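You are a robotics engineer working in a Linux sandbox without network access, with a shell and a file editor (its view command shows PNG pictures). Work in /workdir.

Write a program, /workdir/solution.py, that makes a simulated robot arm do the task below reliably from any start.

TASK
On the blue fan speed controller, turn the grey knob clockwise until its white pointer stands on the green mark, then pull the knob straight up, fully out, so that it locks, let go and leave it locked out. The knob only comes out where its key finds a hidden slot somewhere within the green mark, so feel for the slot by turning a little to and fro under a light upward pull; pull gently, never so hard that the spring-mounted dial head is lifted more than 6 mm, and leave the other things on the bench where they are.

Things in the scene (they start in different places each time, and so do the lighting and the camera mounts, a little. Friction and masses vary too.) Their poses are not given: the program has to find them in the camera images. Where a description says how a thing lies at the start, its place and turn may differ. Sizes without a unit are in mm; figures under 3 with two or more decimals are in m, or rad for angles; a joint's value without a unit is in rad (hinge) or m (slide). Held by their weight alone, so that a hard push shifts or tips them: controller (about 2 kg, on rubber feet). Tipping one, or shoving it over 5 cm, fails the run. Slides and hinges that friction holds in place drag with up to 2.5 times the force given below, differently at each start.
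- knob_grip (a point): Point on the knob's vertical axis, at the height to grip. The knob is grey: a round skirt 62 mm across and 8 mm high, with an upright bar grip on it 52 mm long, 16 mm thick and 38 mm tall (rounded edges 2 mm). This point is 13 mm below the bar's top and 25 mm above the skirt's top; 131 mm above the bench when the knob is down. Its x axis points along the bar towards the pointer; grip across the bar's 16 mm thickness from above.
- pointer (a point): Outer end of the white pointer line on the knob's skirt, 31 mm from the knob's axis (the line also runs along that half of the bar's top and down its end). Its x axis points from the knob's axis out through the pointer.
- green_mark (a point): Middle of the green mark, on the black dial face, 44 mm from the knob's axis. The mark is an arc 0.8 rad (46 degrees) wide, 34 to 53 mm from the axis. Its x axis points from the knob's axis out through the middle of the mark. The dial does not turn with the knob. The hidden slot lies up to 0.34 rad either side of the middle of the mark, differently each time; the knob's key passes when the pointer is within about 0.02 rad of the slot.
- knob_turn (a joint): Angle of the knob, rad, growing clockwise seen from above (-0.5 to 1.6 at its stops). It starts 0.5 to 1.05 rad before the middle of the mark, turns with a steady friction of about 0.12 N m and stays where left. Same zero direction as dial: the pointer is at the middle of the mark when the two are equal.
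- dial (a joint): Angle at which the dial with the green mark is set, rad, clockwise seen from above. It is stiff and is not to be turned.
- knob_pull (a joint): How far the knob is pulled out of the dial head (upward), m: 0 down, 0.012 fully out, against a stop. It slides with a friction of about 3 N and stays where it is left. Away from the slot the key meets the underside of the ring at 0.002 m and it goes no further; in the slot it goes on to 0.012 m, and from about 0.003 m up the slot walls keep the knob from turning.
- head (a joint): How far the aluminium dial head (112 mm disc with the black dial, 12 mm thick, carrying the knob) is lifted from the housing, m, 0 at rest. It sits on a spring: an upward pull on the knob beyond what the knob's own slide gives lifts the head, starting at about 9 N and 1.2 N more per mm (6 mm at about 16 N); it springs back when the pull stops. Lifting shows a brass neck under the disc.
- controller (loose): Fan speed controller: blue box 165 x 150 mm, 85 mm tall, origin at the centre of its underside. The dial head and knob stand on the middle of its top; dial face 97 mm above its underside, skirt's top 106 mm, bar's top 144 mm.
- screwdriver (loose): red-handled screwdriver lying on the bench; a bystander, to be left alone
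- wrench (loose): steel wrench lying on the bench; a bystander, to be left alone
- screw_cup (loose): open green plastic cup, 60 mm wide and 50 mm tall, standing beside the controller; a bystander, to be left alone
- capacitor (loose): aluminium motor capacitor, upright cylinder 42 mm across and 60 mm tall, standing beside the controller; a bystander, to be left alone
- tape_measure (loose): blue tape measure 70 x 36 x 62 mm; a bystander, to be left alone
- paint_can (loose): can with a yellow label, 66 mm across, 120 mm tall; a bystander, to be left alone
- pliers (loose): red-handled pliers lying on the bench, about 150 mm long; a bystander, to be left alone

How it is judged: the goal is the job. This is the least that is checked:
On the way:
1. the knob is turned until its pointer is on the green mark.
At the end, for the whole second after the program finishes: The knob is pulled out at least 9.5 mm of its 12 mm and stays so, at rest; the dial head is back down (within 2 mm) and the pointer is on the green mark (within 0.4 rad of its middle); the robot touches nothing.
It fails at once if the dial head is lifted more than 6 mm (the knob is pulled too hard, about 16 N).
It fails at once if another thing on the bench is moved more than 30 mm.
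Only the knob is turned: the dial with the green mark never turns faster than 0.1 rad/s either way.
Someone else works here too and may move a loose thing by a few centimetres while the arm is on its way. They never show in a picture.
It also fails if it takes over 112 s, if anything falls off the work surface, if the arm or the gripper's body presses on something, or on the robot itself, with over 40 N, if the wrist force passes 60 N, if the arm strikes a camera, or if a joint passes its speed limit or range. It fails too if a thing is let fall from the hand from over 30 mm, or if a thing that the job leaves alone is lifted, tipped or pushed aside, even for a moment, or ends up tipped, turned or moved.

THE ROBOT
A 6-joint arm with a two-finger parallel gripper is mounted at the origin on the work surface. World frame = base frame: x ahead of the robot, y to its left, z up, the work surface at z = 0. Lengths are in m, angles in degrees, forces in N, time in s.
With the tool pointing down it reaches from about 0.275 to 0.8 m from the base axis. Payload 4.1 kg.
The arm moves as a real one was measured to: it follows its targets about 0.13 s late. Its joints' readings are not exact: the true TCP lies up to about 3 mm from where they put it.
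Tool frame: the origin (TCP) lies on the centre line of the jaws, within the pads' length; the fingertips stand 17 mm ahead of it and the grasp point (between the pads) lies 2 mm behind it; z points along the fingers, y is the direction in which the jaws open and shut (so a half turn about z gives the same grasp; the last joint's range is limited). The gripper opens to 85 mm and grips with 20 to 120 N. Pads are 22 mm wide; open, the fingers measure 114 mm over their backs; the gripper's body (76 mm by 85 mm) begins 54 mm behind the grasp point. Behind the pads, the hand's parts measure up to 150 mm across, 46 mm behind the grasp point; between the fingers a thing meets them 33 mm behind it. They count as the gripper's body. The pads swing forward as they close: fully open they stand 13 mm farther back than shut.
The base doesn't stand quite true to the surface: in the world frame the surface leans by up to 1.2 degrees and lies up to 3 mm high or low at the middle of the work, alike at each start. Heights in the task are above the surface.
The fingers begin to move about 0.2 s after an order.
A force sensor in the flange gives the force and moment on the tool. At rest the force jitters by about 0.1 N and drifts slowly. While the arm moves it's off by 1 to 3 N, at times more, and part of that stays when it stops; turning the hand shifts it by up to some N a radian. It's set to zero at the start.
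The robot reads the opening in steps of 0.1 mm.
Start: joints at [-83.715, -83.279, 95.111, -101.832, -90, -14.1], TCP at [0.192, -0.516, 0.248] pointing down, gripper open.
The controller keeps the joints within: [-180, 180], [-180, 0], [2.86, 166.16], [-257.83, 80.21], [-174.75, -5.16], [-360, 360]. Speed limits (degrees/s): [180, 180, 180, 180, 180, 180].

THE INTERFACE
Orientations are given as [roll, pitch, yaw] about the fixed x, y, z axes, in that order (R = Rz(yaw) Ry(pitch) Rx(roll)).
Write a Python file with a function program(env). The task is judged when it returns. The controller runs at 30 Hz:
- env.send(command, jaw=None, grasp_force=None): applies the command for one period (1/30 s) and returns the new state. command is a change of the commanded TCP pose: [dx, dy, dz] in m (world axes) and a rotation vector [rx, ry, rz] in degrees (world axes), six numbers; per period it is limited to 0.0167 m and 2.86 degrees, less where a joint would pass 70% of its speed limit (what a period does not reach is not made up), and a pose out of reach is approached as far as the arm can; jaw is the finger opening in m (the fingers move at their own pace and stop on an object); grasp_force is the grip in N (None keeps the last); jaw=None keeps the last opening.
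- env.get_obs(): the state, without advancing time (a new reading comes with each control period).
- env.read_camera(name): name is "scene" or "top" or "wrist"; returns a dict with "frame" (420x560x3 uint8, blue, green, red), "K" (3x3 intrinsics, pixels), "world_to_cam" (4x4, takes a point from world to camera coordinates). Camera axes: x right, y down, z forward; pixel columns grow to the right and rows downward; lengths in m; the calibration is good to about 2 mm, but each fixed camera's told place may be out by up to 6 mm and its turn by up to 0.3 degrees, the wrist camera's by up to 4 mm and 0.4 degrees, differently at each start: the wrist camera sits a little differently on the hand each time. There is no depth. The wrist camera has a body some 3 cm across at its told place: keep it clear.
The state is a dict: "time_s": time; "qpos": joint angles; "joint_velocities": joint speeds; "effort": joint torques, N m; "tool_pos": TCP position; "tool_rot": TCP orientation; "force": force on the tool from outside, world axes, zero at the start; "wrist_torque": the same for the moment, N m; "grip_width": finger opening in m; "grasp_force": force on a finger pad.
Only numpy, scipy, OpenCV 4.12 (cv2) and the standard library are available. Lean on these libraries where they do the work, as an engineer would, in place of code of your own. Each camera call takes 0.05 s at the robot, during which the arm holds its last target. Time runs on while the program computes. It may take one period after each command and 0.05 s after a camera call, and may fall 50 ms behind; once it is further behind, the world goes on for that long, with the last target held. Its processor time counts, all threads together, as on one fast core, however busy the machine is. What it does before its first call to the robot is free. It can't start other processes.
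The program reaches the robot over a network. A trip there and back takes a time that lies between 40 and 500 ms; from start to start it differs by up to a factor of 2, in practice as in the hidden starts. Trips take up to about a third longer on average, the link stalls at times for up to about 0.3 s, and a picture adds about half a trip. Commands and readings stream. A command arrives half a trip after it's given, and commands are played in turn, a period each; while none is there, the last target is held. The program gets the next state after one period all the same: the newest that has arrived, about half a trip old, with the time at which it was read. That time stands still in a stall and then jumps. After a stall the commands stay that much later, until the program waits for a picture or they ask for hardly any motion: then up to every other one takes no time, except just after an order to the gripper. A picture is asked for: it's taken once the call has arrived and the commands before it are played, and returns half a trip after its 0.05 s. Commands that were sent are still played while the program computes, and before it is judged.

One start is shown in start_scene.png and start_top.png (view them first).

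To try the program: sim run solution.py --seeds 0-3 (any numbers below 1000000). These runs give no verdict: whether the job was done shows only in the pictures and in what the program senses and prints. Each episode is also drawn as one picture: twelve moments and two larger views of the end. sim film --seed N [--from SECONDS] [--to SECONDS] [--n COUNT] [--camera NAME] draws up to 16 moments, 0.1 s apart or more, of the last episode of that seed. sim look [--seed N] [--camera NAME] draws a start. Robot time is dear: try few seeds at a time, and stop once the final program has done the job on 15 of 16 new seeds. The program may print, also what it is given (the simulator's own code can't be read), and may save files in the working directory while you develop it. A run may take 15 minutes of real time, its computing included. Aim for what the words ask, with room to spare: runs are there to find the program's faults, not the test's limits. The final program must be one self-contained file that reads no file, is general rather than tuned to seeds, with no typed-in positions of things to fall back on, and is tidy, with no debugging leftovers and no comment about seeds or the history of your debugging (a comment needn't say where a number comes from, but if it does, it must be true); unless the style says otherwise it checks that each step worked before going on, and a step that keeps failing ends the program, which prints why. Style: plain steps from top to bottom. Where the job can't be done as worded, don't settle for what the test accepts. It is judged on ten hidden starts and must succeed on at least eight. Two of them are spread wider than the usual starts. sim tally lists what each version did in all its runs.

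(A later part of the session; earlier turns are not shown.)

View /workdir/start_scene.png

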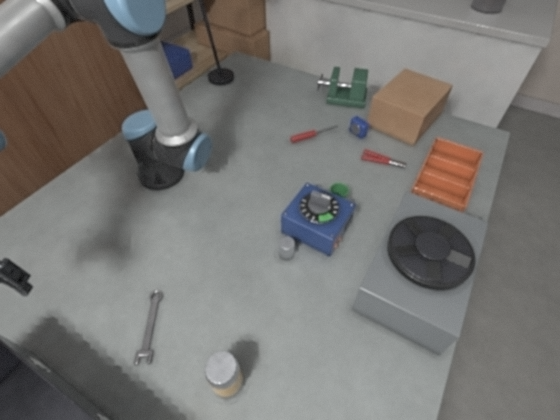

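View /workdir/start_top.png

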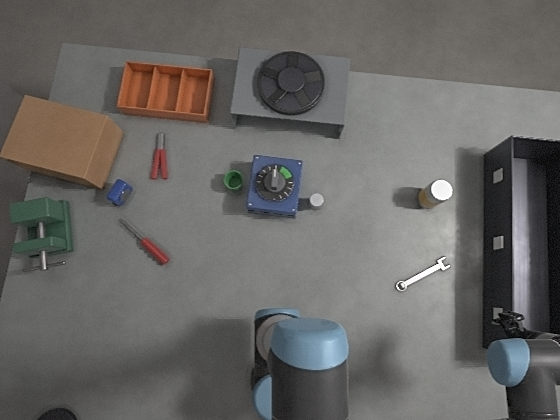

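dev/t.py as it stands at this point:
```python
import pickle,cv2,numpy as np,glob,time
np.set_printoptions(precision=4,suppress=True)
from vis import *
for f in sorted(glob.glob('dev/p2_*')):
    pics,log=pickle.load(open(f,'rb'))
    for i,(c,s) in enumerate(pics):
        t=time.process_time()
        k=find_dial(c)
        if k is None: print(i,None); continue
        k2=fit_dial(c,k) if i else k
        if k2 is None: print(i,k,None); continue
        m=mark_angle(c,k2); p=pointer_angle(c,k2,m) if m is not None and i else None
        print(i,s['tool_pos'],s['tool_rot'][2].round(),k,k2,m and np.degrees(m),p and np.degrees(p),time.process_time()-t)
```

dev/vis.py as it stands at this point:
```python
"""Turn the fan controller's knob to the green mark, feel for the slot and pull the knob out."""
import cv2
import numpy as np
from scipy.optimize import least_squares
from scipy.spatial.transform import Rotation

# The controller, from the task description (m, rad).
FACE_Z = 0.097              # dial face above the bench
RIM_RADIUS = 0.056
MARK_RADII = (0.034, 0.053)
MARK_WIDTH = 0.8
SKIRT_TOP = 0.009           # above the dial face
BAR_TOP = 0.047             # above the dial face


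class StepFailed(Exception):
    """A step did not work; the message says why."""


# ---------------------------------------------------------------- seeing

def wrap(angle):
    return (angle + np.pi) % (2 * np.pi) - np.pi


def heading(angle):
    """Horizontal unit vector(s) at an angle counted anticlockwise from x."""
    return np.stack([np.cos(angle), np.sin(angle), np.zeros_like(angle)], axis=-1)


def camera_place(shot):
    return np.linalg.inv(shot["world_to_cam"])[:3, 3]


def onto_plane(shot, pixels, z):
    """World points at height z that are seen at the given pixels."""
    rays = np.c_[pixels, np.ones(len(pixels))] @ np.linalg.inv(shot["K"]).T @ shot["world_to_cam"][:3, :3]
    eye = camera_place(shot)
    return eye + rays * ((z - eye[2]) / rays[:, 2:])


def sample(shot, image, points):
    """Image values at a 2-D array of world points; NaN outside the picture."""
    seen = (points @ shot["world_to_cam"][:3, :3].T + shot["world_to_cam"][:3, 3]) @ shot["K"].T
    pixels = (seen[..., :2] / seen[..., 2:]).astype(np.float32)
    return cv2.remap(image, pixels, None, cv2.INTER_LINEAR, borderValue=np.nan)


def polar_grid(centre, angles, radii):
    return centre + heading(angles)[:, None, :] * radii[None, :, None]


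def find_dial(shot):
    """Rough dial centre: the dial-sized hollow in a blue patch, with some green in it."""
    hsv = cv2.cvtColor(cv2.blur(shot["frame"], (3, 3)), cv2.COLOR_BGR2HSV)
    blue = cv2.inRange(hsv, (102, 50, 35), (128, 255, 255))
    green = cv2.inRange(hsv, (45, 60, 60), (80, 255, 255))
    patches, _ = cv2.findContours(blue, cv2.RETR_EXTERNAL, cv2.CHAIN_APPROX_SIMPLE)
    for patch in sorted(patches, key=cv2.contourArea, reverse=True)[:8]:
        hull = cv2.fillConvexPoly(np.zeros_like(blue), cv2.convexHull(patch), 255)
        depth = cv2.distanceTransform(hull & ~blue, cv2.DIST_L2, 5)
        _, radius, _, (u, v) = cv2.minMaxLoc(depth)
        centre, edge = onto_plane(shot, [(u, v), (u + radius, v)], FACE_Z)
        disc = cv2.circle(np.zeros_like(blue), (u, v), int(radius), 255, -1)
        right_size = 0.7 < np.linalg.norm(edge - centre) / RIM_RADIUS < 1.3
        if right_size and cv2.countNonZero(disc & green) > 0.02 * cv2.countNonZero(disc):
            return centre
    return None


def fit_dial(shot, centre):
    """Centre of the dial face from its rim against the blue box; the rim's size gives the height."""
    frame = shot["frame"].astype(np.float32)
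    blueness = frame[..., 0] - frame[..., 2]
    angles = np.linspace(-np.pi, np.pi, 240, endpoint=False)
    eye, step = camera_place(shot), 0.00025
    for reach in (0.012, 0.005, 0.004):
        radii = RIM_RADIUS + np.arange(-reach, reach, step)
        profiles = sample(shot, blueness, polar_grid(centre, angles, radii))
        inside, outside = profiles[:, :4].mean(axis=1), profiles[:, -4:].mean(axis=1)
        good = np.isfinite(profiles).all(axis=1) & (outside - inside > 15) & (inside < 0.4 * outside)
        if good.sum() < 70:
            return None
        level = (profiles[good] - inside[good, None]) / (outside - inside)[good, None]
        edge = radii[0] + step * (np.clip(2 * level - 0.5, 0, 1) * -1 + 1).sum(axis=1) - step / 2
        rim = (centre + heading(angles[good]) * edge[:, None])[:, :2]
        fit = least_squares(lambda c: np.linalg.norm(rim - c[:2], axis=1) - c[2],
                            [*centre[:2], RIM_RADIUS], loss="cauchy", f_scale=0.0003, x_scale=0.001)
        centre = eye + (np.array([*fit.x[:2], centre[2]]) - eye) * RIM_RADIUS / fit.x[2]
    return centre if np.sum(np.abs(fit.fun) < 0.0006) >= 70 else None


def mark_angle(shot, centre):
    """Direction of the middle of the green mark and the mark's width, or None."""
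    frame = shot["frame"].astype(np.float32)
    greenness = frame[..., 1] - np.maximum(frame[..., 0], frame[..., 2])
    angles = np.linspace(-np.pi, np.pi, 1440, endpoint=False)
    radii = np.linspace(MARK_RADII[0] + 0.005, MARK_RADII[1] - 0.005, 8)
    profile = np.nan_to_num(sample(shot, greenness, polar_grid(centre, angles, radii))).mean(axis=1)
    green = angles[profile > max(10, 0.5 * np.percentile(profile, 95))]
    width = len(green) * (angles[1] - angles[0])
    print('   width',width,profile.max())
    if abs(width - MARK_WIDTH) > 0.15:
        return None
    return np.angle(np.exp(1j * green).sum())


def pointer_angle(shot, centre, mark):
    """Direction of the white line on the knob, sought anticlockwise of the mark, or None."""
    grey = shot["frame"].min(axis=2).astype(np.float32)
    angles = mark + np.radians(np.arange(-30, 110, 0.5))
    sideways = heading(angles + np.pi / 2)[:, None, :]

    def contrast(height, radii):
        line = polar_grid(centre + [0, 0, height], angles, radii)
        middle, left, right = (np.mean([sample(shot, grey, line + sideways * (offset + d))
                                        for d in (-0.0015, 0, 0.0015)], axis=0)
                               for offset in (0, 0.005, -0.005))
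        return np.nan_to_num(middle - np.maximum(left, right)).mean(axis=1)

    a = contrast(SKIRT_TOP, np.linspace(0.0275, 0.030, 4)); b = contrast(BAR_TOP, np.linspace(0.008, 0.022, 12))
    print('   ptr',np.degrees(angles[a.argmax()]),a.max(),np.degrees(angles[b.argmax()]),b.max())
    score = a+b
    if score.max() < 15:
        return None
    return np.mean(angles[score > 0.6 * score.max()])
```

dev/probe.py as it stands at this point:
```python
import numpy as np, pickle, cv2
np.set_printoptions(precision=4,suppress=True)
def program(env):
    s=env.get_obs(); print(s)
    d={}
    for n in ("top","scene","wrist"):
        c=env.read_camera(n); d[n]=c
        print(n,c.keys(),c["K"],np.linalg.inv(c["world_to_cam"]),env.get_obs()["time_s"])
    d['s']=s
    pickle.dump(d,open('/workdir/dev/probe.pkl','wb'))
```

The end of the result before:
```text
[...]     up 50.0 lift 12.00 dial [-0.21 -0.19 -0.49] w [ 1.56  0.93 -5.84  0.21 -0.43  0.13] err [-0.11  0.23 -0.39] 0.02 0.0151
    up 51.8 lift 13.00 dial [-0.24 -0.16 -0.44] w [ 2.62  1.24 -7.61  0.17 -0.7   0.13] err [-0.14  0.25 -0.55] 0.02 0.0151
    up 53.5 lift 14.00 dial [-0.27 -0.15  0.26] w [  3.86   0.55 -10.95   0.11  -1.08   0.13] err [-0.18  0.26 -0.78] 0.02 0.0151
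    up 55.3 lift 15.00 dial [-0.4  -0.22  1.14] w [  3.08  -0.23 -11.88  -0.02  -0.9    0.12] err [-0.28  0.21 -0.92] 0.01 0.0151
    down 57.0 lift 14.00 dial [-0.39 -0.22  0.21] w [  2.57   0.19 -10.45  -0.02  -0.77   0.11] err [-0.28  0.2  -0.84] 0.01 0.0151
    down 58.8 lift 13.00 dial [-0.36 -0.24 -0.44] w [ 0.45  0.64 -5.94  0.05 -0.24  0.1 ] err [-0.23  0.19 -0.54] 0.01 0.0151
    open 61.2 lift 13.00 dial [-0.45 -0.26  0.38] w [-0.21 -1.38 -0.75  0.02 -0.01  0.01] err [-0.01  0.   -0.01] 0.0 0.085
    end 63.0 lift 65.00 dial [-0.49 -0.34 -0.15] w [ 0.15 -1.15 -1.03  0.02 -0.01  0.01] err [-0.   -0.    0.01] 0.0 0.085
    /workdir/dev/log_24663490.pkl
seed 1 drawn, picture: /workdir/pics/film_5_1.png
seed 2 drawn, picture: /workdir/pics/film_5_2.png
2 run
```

```bash
cd /workdir; cat > dev/plot.py <<'E'
import pickle,sys,cv2,numpy as np
cols=[]
for f in sys.argv[1:]:
    pics,log=pickle.load(open(f,'rb'))
    t=np.array([s['time_s'] for c,s in log]); C=np.array([c for c,s in log])
    F=np.array([s['force'] for c,s in log]); T=np.array([s['wrist_torque'] for c,s in log]); P=np.array([s['tool_pos'] for c,s in log])
    g=np.array([s['grip_width'] for c,s in log]); i0=np.argmax(g<0.02)-40; i1=len(g)-np.argmax(g[::-1]<0.02)+30
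    sl=slice(i0,i1); ez=(P[:,2]-P[0,2]-C[:,2])*1e3
    rows=[]
    for name,y,lo,hi in (('Fz',F[:,2],-16,4),('Tz',T[:,2],-.5,1),('ez',ez,-1.5,0.5),('Fx',F[:,0],-10,10),('Fy',F[:,1],-10,10),('lift',(C[:,2]-C[i0+40,2])*1e3,-1,17),('yaw',C[:,5]-C[i0+40,5],-90,5)):
        im=np.full((160,900,3),255,np.uint8)
        x=(t[sl]-t[i0])/(t[sl][-1]-t[i0])*899; yy=159-(y[sl]-lo)/(hi-lo)*159
        for k in range(5):
            cv2.line(im,(0,k*40),(900,k*40),(210,210,210)); cv2.putText(im,'%.2f'%(hi-(hi-lo)*k/4),(850,k*40+12),0,.4,(0,0,0))
        for tt in range(int(t[i0])//5*5+5,int(t[sl][-1]),5):
            xx=int((tt-t[i0])/(t[sl][-1]-t[i0])*899); cv2.line(im,(xx,0),(xx,160),(225,225,225)); cv2.putText(im,str(tt),(xx,155),0,.35,(0,0,0))
        cv2.polylines(im,[np.c_[x,yy].astype(np.int32)],False,(200,0,0)); cv2.putText(im,name,(5,15),0,.6,(0,0,255)); rows.append(im)
    cols.append(np.vstack(rows))
cv2.imwrite('dev/t.png',np.hstack(cols))
E
python3 dev/plot.py dev/log_24684572.pkl dev/log_24663490.pkl
```

View /workdir/dev/t.png

View /workdir/pics/film_5_1.png

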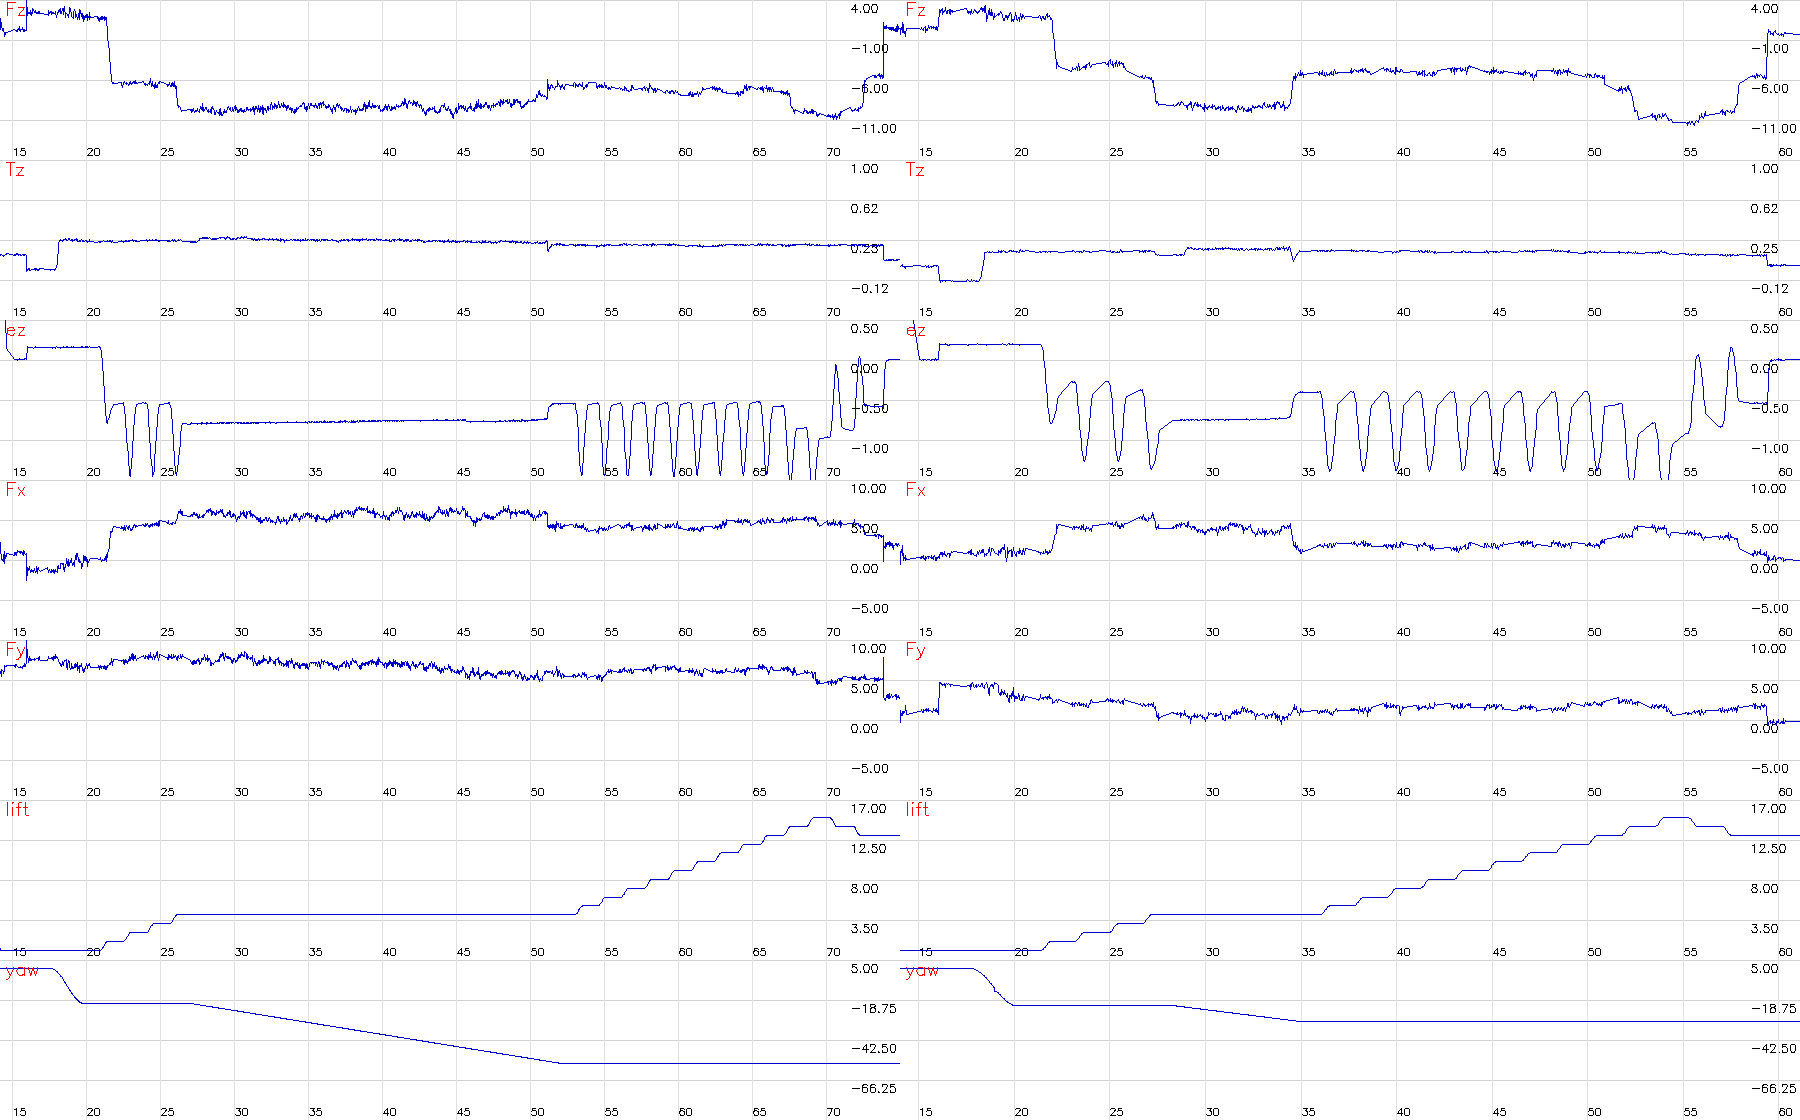

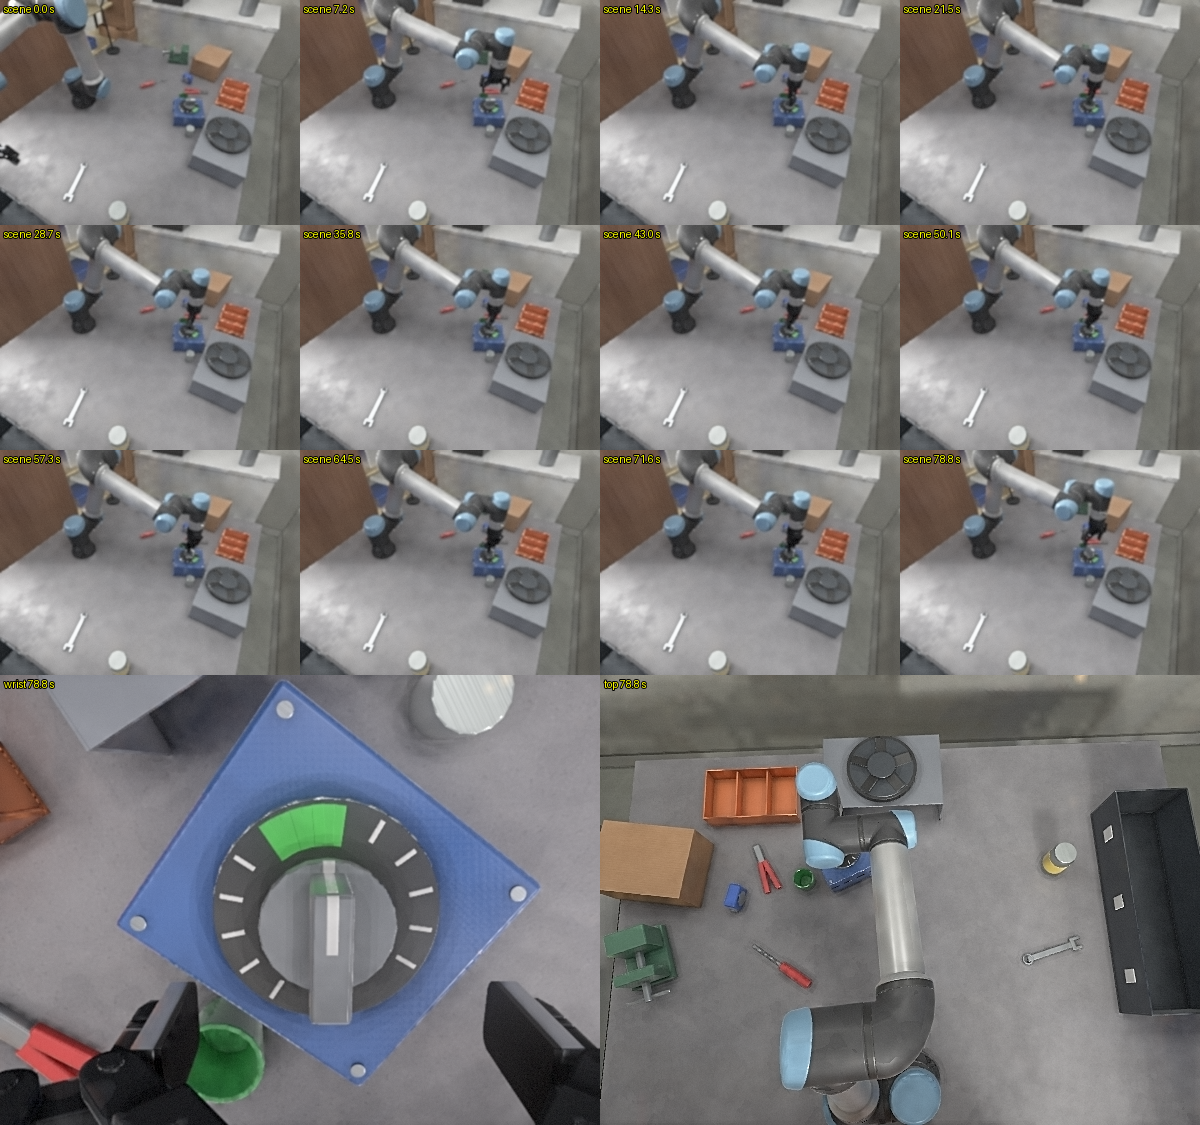

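```bash
cd /workdir; cat > dev/t.py <<'E'
import pickle,cv2,numpy as np
rows=[]
for f in ('dev/log_24684572.pkl','dev/log_24663490.pkl'):
    pics,log=pickle.load(open(f,'rb'))
    rows.append(np.hstack([pics[i][0]['frame'] for i in (7,-5,-2)]))
cv2.imwrite('dev/t.png',np.vstack(rows))
E
python3 dev/t.py
```

View /workdir/dev/t.png

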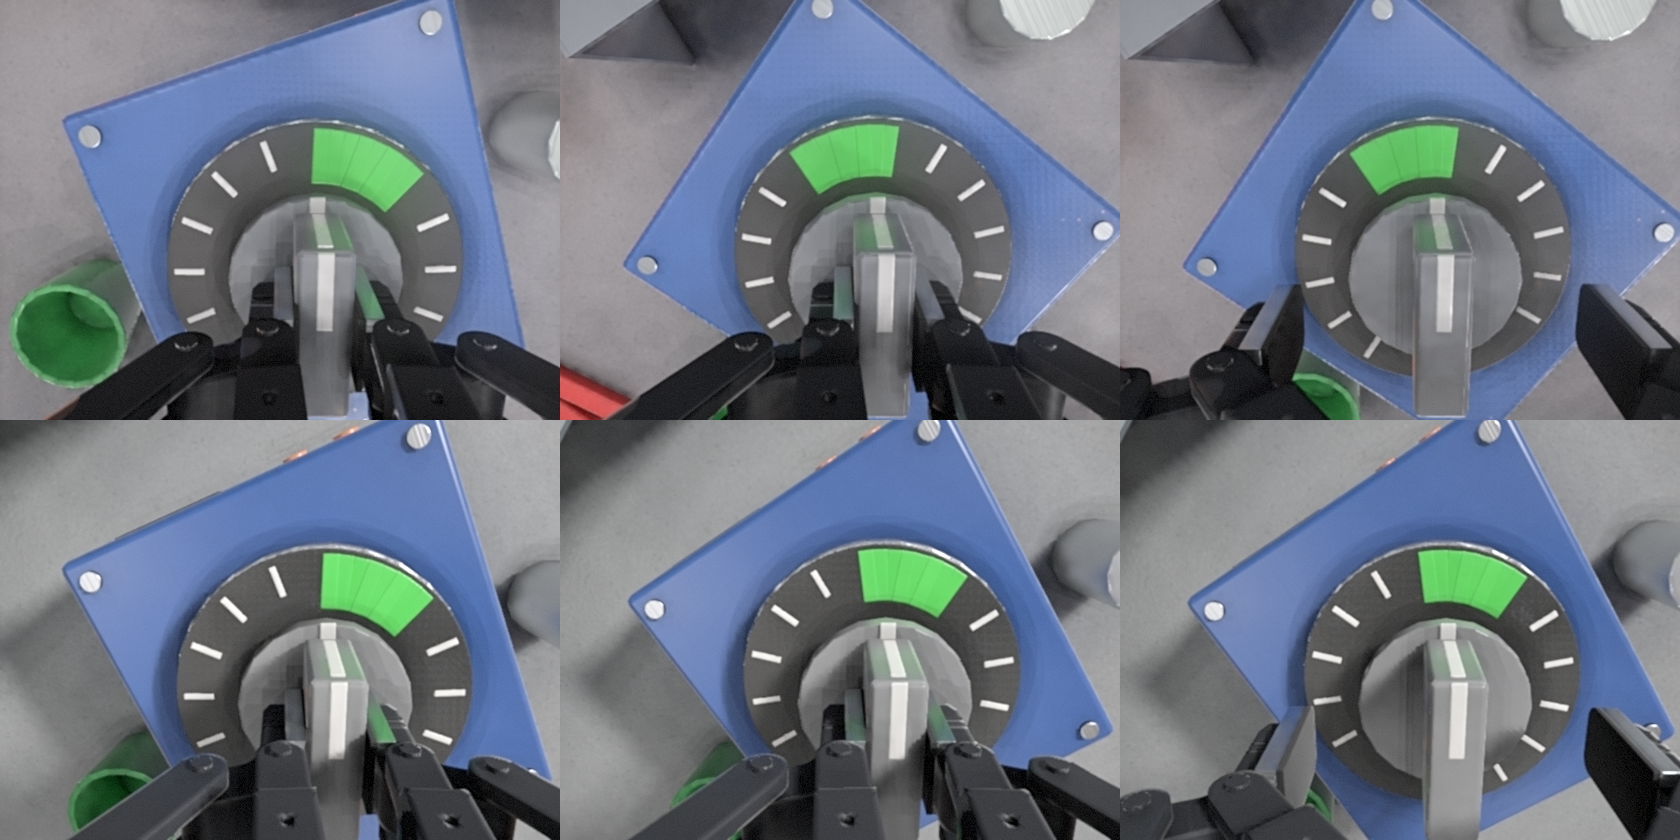

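```bash
cd /workdir; cat > solution.py <<'E'
"""Turn the fan controller's knob to the green mark, feel for the slot and pull the knob out.

Lengths are in m and angles in rad, counted anticlockwise from the world's x axis.
The hand always points down. While it holds the knob, its yaw is the pointer's direction.
"""
from collections import deque

import cv2
import numpy as np
from scipy.ndimage import gaussian_filter1d
from scipy.optimize import least_squares

# The controller. Heights other than FACE_Z are above the dial face.
FACE_Z = 0.097
RIM_RADIUS = 0.056
MARK_RADII = (0.034, 0.053)
MARK_WIDTH = 0.8
SKIRT_TOP = 0.009
BAR_TOP = 0.047
BAR_THICKNESS = 0.016
USUAL_LEAD = 0.78           # the pointer starts about this far anticlockwise of the mark
SLOT_PLAY = 0.02

# Heights of the TCP above the dial face.
SURVEY_HEIGHT = 0.18
HOVER_HEIGHT = 0.10
GRIP_HEIGHT = 0.035

# Gripping, searching and pulling.
JAW_OPEN = 0.085
GRIP_FORCE = 60.0           # N
SEARCH_SPAN = 0.385         # either side of the middle of the mark
SEARCH_RATE = 0.028         # rad/s: slow enough to stop within the slot's play
LIFT_STEP = 0.0025          # small enough that one step too many cannot lift the head 6 mm
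HEAD_TAUT = 0.0007          # a head lifted this far shows that the knob goes no further
HEAD_SEARCH = 0.0016        # head lift that keeps the key pressed against the ring
PULL_LIMIT = 12.5           # N: never lift further against more than this
TORQUE_LIMIT = 0.6          # N m: never turn further against more than this
YIELD_GAIN = 0.00012        # m/s of sideways give per N m of bending moment at the wrist
GIVE_UP_TIME = 98.0         # s

RATE = 30                   # control periods per second
TRIES = 4


class StepFailed(Exception):
    """A step did not work; the message says why."""


# ---------------------------------------------------------------- geometry

def wrap(angle):
    return (angle + np.pi) % (2 * np.pi) - np.pi


def up(height):
    return np.array([0.0, 0.0, height])


def heading(angle):
    """Horizontal unit vector(s) at the given angle(s)."""
    return np.stack([np.cos(angle), np.sin(angle), np.zeros_like(angle)], axis=-1)


def polar_grid(centre, angles, radii):
    """World points around a centre: a row per angle, a column per radius."""
    return centre + heading(angles)[:, None, :] * radii[None, :, None]


def camera_place(shot):
    return np.linalg.inv(shot["world_to_cam"])[:3, 3]


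def onto_plane(shot, pixels, z):
    """World points at height z that are seen at the given pixels."""
    rays = np.c_[pixels, np.ones(len(pixels))] @ np.linalg.inv(shot["K"]).T @ shot["world_to_cam"][:3, :3]
    eye = camera_place(shot)
    return eye + rays * ((z - eye[2]) / rays[:, 2:])


def sample(shot, image, points):
    """Values of a float image at a grid of world points; NaN outside the picture."""
    seen = (points @ shot["world_to_cam"][:3, :3].T + shot["world_to_cam"][:3, 3]) @ shot["K"].T
    pixels = (seen[..., :2] / seen[..., 2:]).astype(np.float32)
    return cv2.remap(image, pixels, None, cv2.INTER_LINEAR, borderValue=np.nan)


# ---------------------------------------------------------------- seeing

def find_dial(shot):
    """Rough dial centre: a dial-sized hollow in a blue patch with some green in it, or None."""
    hsv = cv2.cvtColor(cv2.blur(shot["frame"], (3, 3)), cv2.COLOR_BGR2HSV)
    blue = cv2.inRange(hsv, (100, 50, 35), (128, 255, 255))
    green = cv2.inRange(hsv, (45, 60, 50), (82, 255, 255))
    patches, _ = cv2.findContours(blue, cv2.RETR_EXTERNAL, cv2.CHAIN_APPROX_SIMPLE)
    for patch in sorted(patches, key=cv2.contourArea, reverse=True)[:8]:
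        hull = cv2.fillConvexPoly(np.zeros_like(blue), cv2.convexHull(patch), 255)
        hollow = hull & ~cv2.drawContours(np.zeros_like(blue), [patch], 0, 255, cv2.FILLED) | hull & ~blue
        _, radius, _, (u, v) = cv2.minMaxLoc(cv2.distanceTransform(hollow, cv2.DIST_L2, 5))
        centre, edge = onto_plane(shot, [(u, v), (u + radius, v)], FACE_Z)
        if not 0.7 < np.linalg.norm(edge - centre) / RIM_RADIUS < 1.3:
            continue
        disc = cv2.circle(np.zeros_like(blue), (u, v), int(radius), 255, cv2.FILLED)
        if cv2.countNonZero(disc & green) > 0.02 * cv2.countNonZero(disc):
            return centre
    return None


def fit_dial(shot, centre):
    """Exact centre of the dial face from its rim against the blue box, or None.

    The rim's apparent size gives the height.
    """
    frame = shot["frame"].astype(np.float32)
    blueness = frame[..., 0] - frame[..., 2]
    angles = np.linspace(-np.pi, np.pi, 240, endpoint=False)
    eye, step, enough = camera_place(shot), 0.00025, 70
    for reach in (0.012, 0.005, 0.004):
        radii = RIM_RADIUS + np.arange(-reach, reach, step)
        profiles = sample(shot, blueness, polar_grid(centre, angles, radii))
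        inside, outside = profiles[:, :4].mean(axis=1), profiles[:, -4:].mean(axis=1)
        good = np.isfinite(profiles).all(axis=1) & (outside - inside > 15) & (inside < 0.4 * outside)
        if good.sum() < enough:
            return None
        level = (profiles[good] - inside[good, None]) / (outside - inside)[good, None]
        edge = radii[0] + step * (np.clip(1.5 - 2 * level, 0, 1).sum(axis=1) - 0.5)
        rim = (centre + heading(angles[good]) * edge[:, None])[:, :2]
        fit = least_squares(lambda circle: np.linalg.norm(rim - circle[:2], axis=1) - circle[2],
                            [*centre[:2], RIM_RADIUS], loss="cauchy", f_scale=0.0003, x_scale=0.001)
        centre = eye + (np.array([*fit.x[:2], centre[2]]) - eye) * RIM_RADIUS / fit.x[2]
    round_enough = np.sum(np.abs(fit.fun) < 0.0006) >= enough
    return centre if round_enough and abs(centre[2] - FACE_Z) < 0.025 else None


def mark_angle(shot, centre, width_tolerance=0.12):
    """Direction of the middle of the green mark, or None if it does not show at its width."""
    frame = shot["frame"].astype(np.float32)
    greenness = frame[..., 1] - np.maximum(frame[..., 0], frame[..., 2])
    angles, step = np.linspace(-np.pi, np.pi, 1440, endpoint=False, retstep=True)
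    radii = np.linspace(MARK_RADII[0] + 0.005, MARK_RADII[1] - 0.005, 8)
    profile = np.nan_to_num(sample(shot, greenness, polar_grid(centre, angles, radii))).mean(axis=1)
    green = angles[profile > max(10, 0.5 * np.percentile(profile, 95))]
    green = green[np.abs(wrap(green - np.angle(np.exp(1j * green).sum()))) < 0.7 * MARK_WIDTH]
    if abs(len(green) * step - MARK_WIDTH) > width_tolerance:
        return None
    return np.angle(np.exp(1j * green).sum())


def line_contrast(shot, centre, angles, radii):
    """How much whiter radial lines are than the strips beside them, on a polar grid."""
    whiteness = shot["frame"].min(axis=2).astype(np.float32)
    lines = polar_grid(centre, angles, radii)
    sideways = heading(angles + np.pi / 2)[:, None, :]
    middle, left, right = (np.mean([sample(shot, whiteness, lines + sideways * (strip + spread))
                                    for spread in (-0.0015, 0, 0.0015)], axis=0)
                           for strip in (0, 0.005, -0.005))
    return np.nan_to_num(middle - np.maximum(left, right))


def pointer_angle(shot, centre, mark):
    """Direction of the white line on the knob's skirt and bar, or None."""
    angles = mark + np.radians(np.arange(-30, 110, 0.5))
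    score = (line_contrast(shot, centre + up(SKIRT_TOP), angles, np.linspace(0.0275, 0.030, 4)).mean(axis=1)
             + line_contrast(shot, centre + up(BAR_TOP), angles, np.linspace(0.008, 0.022, 12)).mean(axis=1))
    if score.max() < 15:
        return None
    near_best = np.abs(angles - angles[score.argmax()]) < 0.15
    return angles[near_best & (score > 0.6 * score.max())].mean()


def bar_height(shot, centre, pointer):
    """Height above the dial face at which the sight line to the white line's inner end meets the axis.

    It rises with the knob.
    """
    plane = centre + up(BAR_TOP + 0.006)
    radii = np.arange(-0.010, 0.012, 0.0001)
    contrast = line_contrast(shot, plane, np.array([pointer]), radii)[0]
    end = radii[gaussian_filter1d(contrast, 5, order=1).argmax()]
    eye = camera_place(shot)
    eye_radius = (eye - centre) @ heading(pointer)
    return eye[2] + (plane[2] - eye[2]) * eye_radius / (eye_radius - end) - centre[2]


# ---------------------------------------------------------------- the arm

class Arm:
    """Keeps the commanded position and yaw, and the latest state."""

    def __init__(self, env):
        self.env = env
        self.state = env.get_obs()
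        self.pos = np.array(self.state["tool_pos"], dtype=float)
        self.yaw = np.radians(self.state["tool_rot"][2])
        self.free_wrench = np.zeros(6)
        self.holding = False

    def load(self):
        """Force and moment on the tool, less what the sensor showed with the hand free."""
        return np.r_[self.state["force"], self.state["wrist_torque"]] - self.free_wrench

    def step(self, shift=(0.0, 0.0, 0.0), turn=0.0, **gripper):
        """One control period. While holding, the hand gives way to sideways loads."""
        if self.holding:
            moment_x, moment_y = np.clip(self.load()[3:5], -2, 2)
            shift = shift + np.array([-moment_y, moment_x, 0.0]) * YIELD_GAIN / RATE
        self.pos = self.pos + shift
        self.yaw += turn
        self.state = self.env.send([*shift, 0.0, 0.0, np.degrees(turn)], **gripper)

    def wait(self, seconds, **gripper):
        for _ in range(round(seconds * RATE)):
            self.step(**gripper)

    def move(self, pos=None, yaw=None, speed=0.35, turn_rate=1.3):
        """Smooth straight move; speed and turn_rate are the peak values."""
        shift = np.zeros(3) if pos is None else pos - self.pos
        turn = 0.0 if yaw is None else yaw - self.yaw
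        seconds = max(np.linalg.norm(shift) / speed, abs(turn) / turn_rate, 0.3) * np.pi / 2
        for share in np.diff(1 - np.cos(np.linspace(0, np.pi, int(seconds * RATE) + 2))) / 2:
            self.step(shift * share, turn * share)

    def look(self):
        """Wrist picture once the arm has come to rest. It also lets the readings catch up."""
        self.wait(0.35)
        shot = self.env.read_camera("wrist")
        self.state = self.env.get_obs()
        return shot

    def mean_load(self):
        loads = []
        for _ in range(5):
            self.step()
            loads.append(self.load())
        return np.mean(loads, axis=0)

    def nearest_yaw(self, angle):
        return self.yaw + wrap(angle - self.yaw)


def see_dial(arm, near):
    """A wrist picture and the dial centre in it, as the camera's told place puts it."""
    for _ in range(TRIES):
        shot = arm.look()
        centre = fit_dial(shot, near)
        if centre is None and not arm.holding:
            rough = find_dial(shot)
            centre = None if rough is None else fit_dial(shot, rough)
            if centre is None:
                arm.move(arm.pos + up(0.06), speed=0.15)
        if centre is not None:
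            return shot, centre
    raise StepFailed("the wrist camera does not find the dial")


def true_centre(arm, seen, camera_error):
    """The dial centre with the wrist camera's error, which turns with the hand, taken out."""
    error = camera_error * np.exp(1j * arm.yaw)
    return seen - [error.real, error.imag, 0.0]


# ---------------------------------------------------------------- the steps

def find_controller(env):
    """Rough dial centre and mark direction from a fixed camera."""
    for camera in ("top", "scene") * 2:
        shot = env.read_camera(camera)
        centre = find_dial(shot)
        mark = None if centre is None else mark_angle(shot, centre, width_tolerance=0.55)
        if mark is not None:
            return centre, mark
    raise StepFailed("the fixed cameras do not show the controller's dial")


def calibrate_camera(arm, centre, mark):
    """Go over the dial and view it from three yaws.

    Returns the dial centre and the wrist camera's sideways error (x + iy at yaw zero).
    """
    outward = np.arctan2(centre[1], centre[0])
    yaws = outward + wrap(mark + USUAL_LEAD - outward) - np.radians([90, 45, 0])
    arm.move(centre + up(SURVEY_HEIGHT), yaws[0])
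    _, centre = see_dial(arm, centre)
    for _ in range(TRIES):
        views, above = [], centre + up(HOVER_HEIGHT)
        for yaw in yaws:
            arm.move(above, yaw)
            _, centre = see_dial(arm, centre)
            views.append(complex(*centre[:2]))
        model = np.c_[np.ones(3), np.exp(1j * yaws)]
        fit = np.linalg.lstsq(model, views, rcond=None)[0]
        if np.abs(model @ fit - views).max() < 0.001 and abs(fit[1]) < 0.012:
            return true_centre(arm, centre, fit[1]), fit[1]
        yaws = yaws[::-1]
    raise StepFailed("the views of the dial do not agree")


def line_up(arm, centre, camera_error):
    """Hover over the knob's axis with the hand along the pointer. Returns the dial centre."""
    for _ in range(2 * TRIES):
        shot, seen = see_dial(arm, centre)
        centre = true_centre(arm, seen, camera_error)
        mark = mark_angle(shot, seen, width_tolerance=0.55)
        if mark is None:
            continue
        pointer = pointer_angle(shot, seen, mark)
        yaw = arm.nearest_yaw(mark + USUAL_LEAD if pointer is None else pointer)
        above = centre + up(HOVER_HEIGHT)
        lined_up = np.linalg.norm(above - arm.pos) < 0.003 and abs(yaw - arm.yaw) < 0.06
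        arm.move(above, yaw, speed=0.15)
        if lined_up and pointer is not None:
            return centre
    raise StepFailed("could not line the hand up with the white pointer")


def grip_knob(arm, centre, camera_error):
    """Come down around the bar and close on it. Returns the dial centre."""
    for _ in range(TRIES):
        centre = line_up(arm, centre, camera_error)
        arm.move(centre + up(GRIP_HEIGHT), speed=0.08)
        _, seen = see_dial(arm, centre)
        miss = true_centre(arm, seen, camera_error) + up(GRIP_HEIGHT) - arm.pos
        if np.linalg.norm(miss) < 0.003:
            arm.free_wrench += arm.mean_load()
            arm.wait(1.3, jaw=0.0, grasp_force=GRIP_FORCE)
            for _ in range(TRIES):
                arm.look()
                if abs(arm.state["grip_width"] - BAR_THICKNESS) < 0.003:
                    arm.holding = True
                    return centre
            arm.wait(1.2, jaw=JAW_OPEN)
        arm.move(np.array([*arm.pos[:2], centre[2] + HOVER_HEIGHT]), speed=0.1)
    raise StepFailed("could not grip the knob's bar")


def see_mark(arm, centre):
    """A wrist picture, the dial centre in it and the yaw that puts the pointer mid-mark."""
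    for _ in range(TRIES):
        shot, seen = see_dial(arm, centre)
        mark = mark_angle(shot, seen)
        if mark is not None:
            return shot, seen, arm.nearest_yaw(mark)
    raise StepFailed("the wrist camera does not find the green mark")


def turn_to_mark(arm, centre):
    """Turn clockwise onto the near end of the mark. Returns the dial centre seen and the bar's height."""
    _, _, mark = see_mark(arm, centre)
    for _ in range(TRIES):
        arm.move(yaw=mark + SEARCH_SPAN, turn_rate=0.35)
        shot, seen, mark = see_mark(arm, centre)
        pointer = pointer_angle(shot, seen, mark)
        if pointer is not None and abs(pointer - arm.yaw) > 0.12:
            raise StepFailed("the knob does not turn with the hand")
        if abs(mark + SEARCH_SPAN - arm.yaw) < 0.015:
            return seen, bar_height(shot, seen, arm.yaw)
    raise StepFailed("the pointer does not reach the green mark")


def draw_up(arm, resting_centre, bottom_z):
    """Lift in small steps until the dial head starts to follow. Returns its lift and the mark's yaw."""
    while arm.pos[2] - bottom_z < 0.019:
        _, seen, mark = see_mark(arm, resting_centre)
        head = seen[2] - resting_centre[2]
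        if head > HEAD_TAUT or -arm.mean_load()[2] > PULL_LIMIT:
            return head, mark
        arm.move(arm.pos + up(LIFT_STEP))
    raise StepFailed("the fingers slip on the knob")


def sweep(arm, end_yaw):
    """Turn slowly under the pull until the key drops in or end_yaw is reached. True if it was felt.

    As the key enters the slot the pull slackens and the arm, bent down by it, springs up a little.
    """
    direction = np.sign(end_yaw - arm.yaw)
    history = deque(maxlen=RATE)
    turning = int(abs(end_yaw - arm.yaw) / SEARCH_RATE * RATE)
    for period in range(turning + RATE):
        if arm.state["time_s"] > GIVE_UP_TIME:
            break
        arm.step(turn=direction * SEARCH_RATE / RATE if period < turning else 0.0)
        load = arm.load()
        history.append((load[2], arm.state["tool_pos"][2], load[5]))
        if len(history) < 10:
            continue
        readings = np.array(history)
        now = np.median(readings[-5:], axis=0)
        slackening, rise, _ = now - np.median(readings[:len(readings) // 2], axis=0)
        felt_at = np.radians(arm.state["tool_rot"][2])
        if -direction * now[2] > TORQUE_LIMIT:
            arm.move(yaw=arm.nearest_yaw(felt_at - direction * SLOT_PLAY), turn_rate=0.05)
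            return True
        if slackening > 3.0 or rise > 0.00016:
            arm.move(yaw=arm.nearest_yaw(felt_at + direction * 0.6 * SLOT_PLAY), turn_rate=0.05)
            return True
    return False


def pull_out(arm, resting_centre):
    """Search the mark to and fro under a light pull and draw the knob up to its stop."""
    bottom_z = arm.pos[2]
    direction = -1
    while arm.state["time_s"] < GIVE_UP_TIME:
        head, mark = draw_up(arm, resting_centre, bottom_z)
        if arm.pos[2] - bottom_z - head > 0.011:
            arm.move(arm.pos - up(head + 0.0008))
            return
        if head > HEAD_SEARCH + 0.0007:
            arm.move(arm.pos - up(head - HEAD_SEARCH))
            arm.look()
        if direction * (arm.yaw - mark) > SEARCH_SPAN - 0.015:
            direction = -direction
        sweep(arm, mark + direction * SEARCH_SPAN)
    raise StepFailed("no slot was found within the green mark in time")


def let_go(arm):
    arm.wait(0.4)
    arm.holding = False
    arm.wait(1.2, jaw=JAW_OPEN)


def check_result(arm, resting_centre, bar_down):
    """With the fingers open, see that the knob stays out, the head is down and the pointer on the mark."""
    shot, seen, mark = see_mark(arm, resting_centre)
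    knob_out = bar_height(shot, seen, arm.yaw) - bar_down
    head = seen[2] - resting_centre[2]
    report = (f"knob out {knob_out * 1000:.1f} mm, head up {head * 1000:.1f} mm, "
              f"pointer {mark - arm.yaw:+.2f} rad from the middle of the mark")
    if knob_out < 0.0095 or head > 0.002 or abs(mark - arm.yaw) > MARK_WIDTH / 2:
        raise StepFailed("the knob is not locked out: " + report)
    return report


def program(env):
    arm = Arm(env)
    try:
        centre, mark = find_controller(env)
        centre, camera_error = calibrate_camera(arm, centre, mark)
        centre = grip_knob(arm, centre, camera_error)
        resting_centre, bar_down = turn_to_mark(arm, centre)
        pull_out(arm, resting_centre)
        let_go(arm)
        print("Done:", check_result(arm, resting_centre, bar_down))
    except StepFailed as failure:
        print("Stopped:", failure)
        if arm.holding:
            let_go(arm)
    arm.move(arm.pos + up(0.06), speed=0.12)
E
python3 - <<'E'
s=open('/workdir/solution.py').read()
s=s.replace("hollow = hull & ~cv2.drawContours(np.zeros_like(blue), [patch], 0, 255, cv2.FILLED) | hull & ~blue\n        _, radius, _, (u, v) = cv2.minMaxLoc(cv2.distanceTransform(hollow,","_, radius, _, (u, v) = cv2.minMaxLoc(cv2.distanceTransform(hull & ~blue,")
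s=s.replace('is reached. True if it was felt.','is reached.').replace("            return True\n","            return\n").replace("    return False\n","")
open('/workdir/solution.py','w').write(s)
E
cat > dev/t.py <<'E'
import pickle,cv2,numpy as np,sys
sys.path.insert(0,'.')
from solution import *
for f in ('dev/log_24684572.pkl','dev/log_24663490.pkl'):
    pics,log=pickle.load(open(f,'rb'))
    c=find_dial(pics[1][0])
    for sh,s in pics[4:]:
        c=fit_dial(sh,c); y=np.radians(s['tool_rot'][2]); m=mark_angle(sh,c)
        print(round(bar_height(sh,c,y)*1e3,1),round(m,3),round(pointer_angle(sh,c,m)-y,3),end=' | ')
    print()
d=pickle.load(open('dev/probe.pkl','rb'))
for n in ('top','scene'):
    c=find_dial(d[n]); print(c, c is not None and mark_angle(d[n],c,.55))
E
python3 dev/t.py
cat >> dev/wrap.py <<'E'

def _trace(name):
    f=globals()[name]
    def g(arm,*a,**k):
        r=f(arm,*a,**k)
        print('%5.1f'%arm.state['time_s'],name,'z %.1f yaw %.3f'%(arm.pos[2]*1e3,arm.yaw),'load',arm.load().round(2),'->',r); return r
    globals()[name]=g
np.set_printoptions(precision=4,suppress=True,legacy='1.25')
for _n in ('calibrate_camera','grip_knob','turn_to_mark','draw_up','sweep','pull_out'): _trace(_n)
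E
```

```text
38.4 -0.288 0.004 | 42.9 -0.297 -0.009 | 43.3 -0.299 0.002 | 43.8 -0.292 0.02 | 43.8 -0.29 0.018 | 44.8 -0.29 0.018 | 45.8 -0.292 0.011 | 46.0 -0.292 0.011 | 47.5 -0.275 0.006 | 48.7 -0.275 0.002 | 49.7 -0.273 -0.005 | 50.5 -0.273 -0.009 | 51.7 -0.275 -0.011 | 52.7 -0.275 -0.016 | 53.8 -0.275 -0.024 | 54.8 -0.273 -0.027 | 55.8 -0.273 -0.031 | 56.7 -0.275 -0.033 | 56.7 -0.275 -0.037 | 56.7 -0.273 -0.039 | 56.8 -0.273 -0.04 | 56.7 -0.273 -0.04 | 55.8 -0.271 -0.015 | 54.0 -0.273 0.0 | 
41.4 -1.156 0.011 | 44.6 -1.165 -0.004 | 44.9 -1.169 -0.0 | 41.6 -1.158 0.009 | 42.2 -1.158 0.009 | 46.5 -1.158 0.005 | 47.5 -1.158 0.0 | 47.7 -1.158 0.0 | 48.8 -1.154 -0.007 | 49.8 -1.154 -0.012 | 50.7 -1.152 -0.014 | 51.9 -1.154 -0.016 | 52.8 -1.154 -0.029 | 54.0 -1.154 -0.033 | 54.9 -1.154 -0.038 | 56.2 -1.154 -0.047 | 57.2 -1.154 -0.055 | 58.0 -1.154 -0.055 | 58.0 -1.154 -0.055 | 58.0 -1.154 -0.055 | 58.0 -1.154 -0.055 | 58.0 -1.154 -0.06 | 57.0 -1.15 -0.042 | 55.4 -1.15 -0.029 | 
[0.62891017 0.18569844 0.097     ] -0.27488935718910684
[0.63601536 0.17578087 0.097     ] -0.2727076956241139
```

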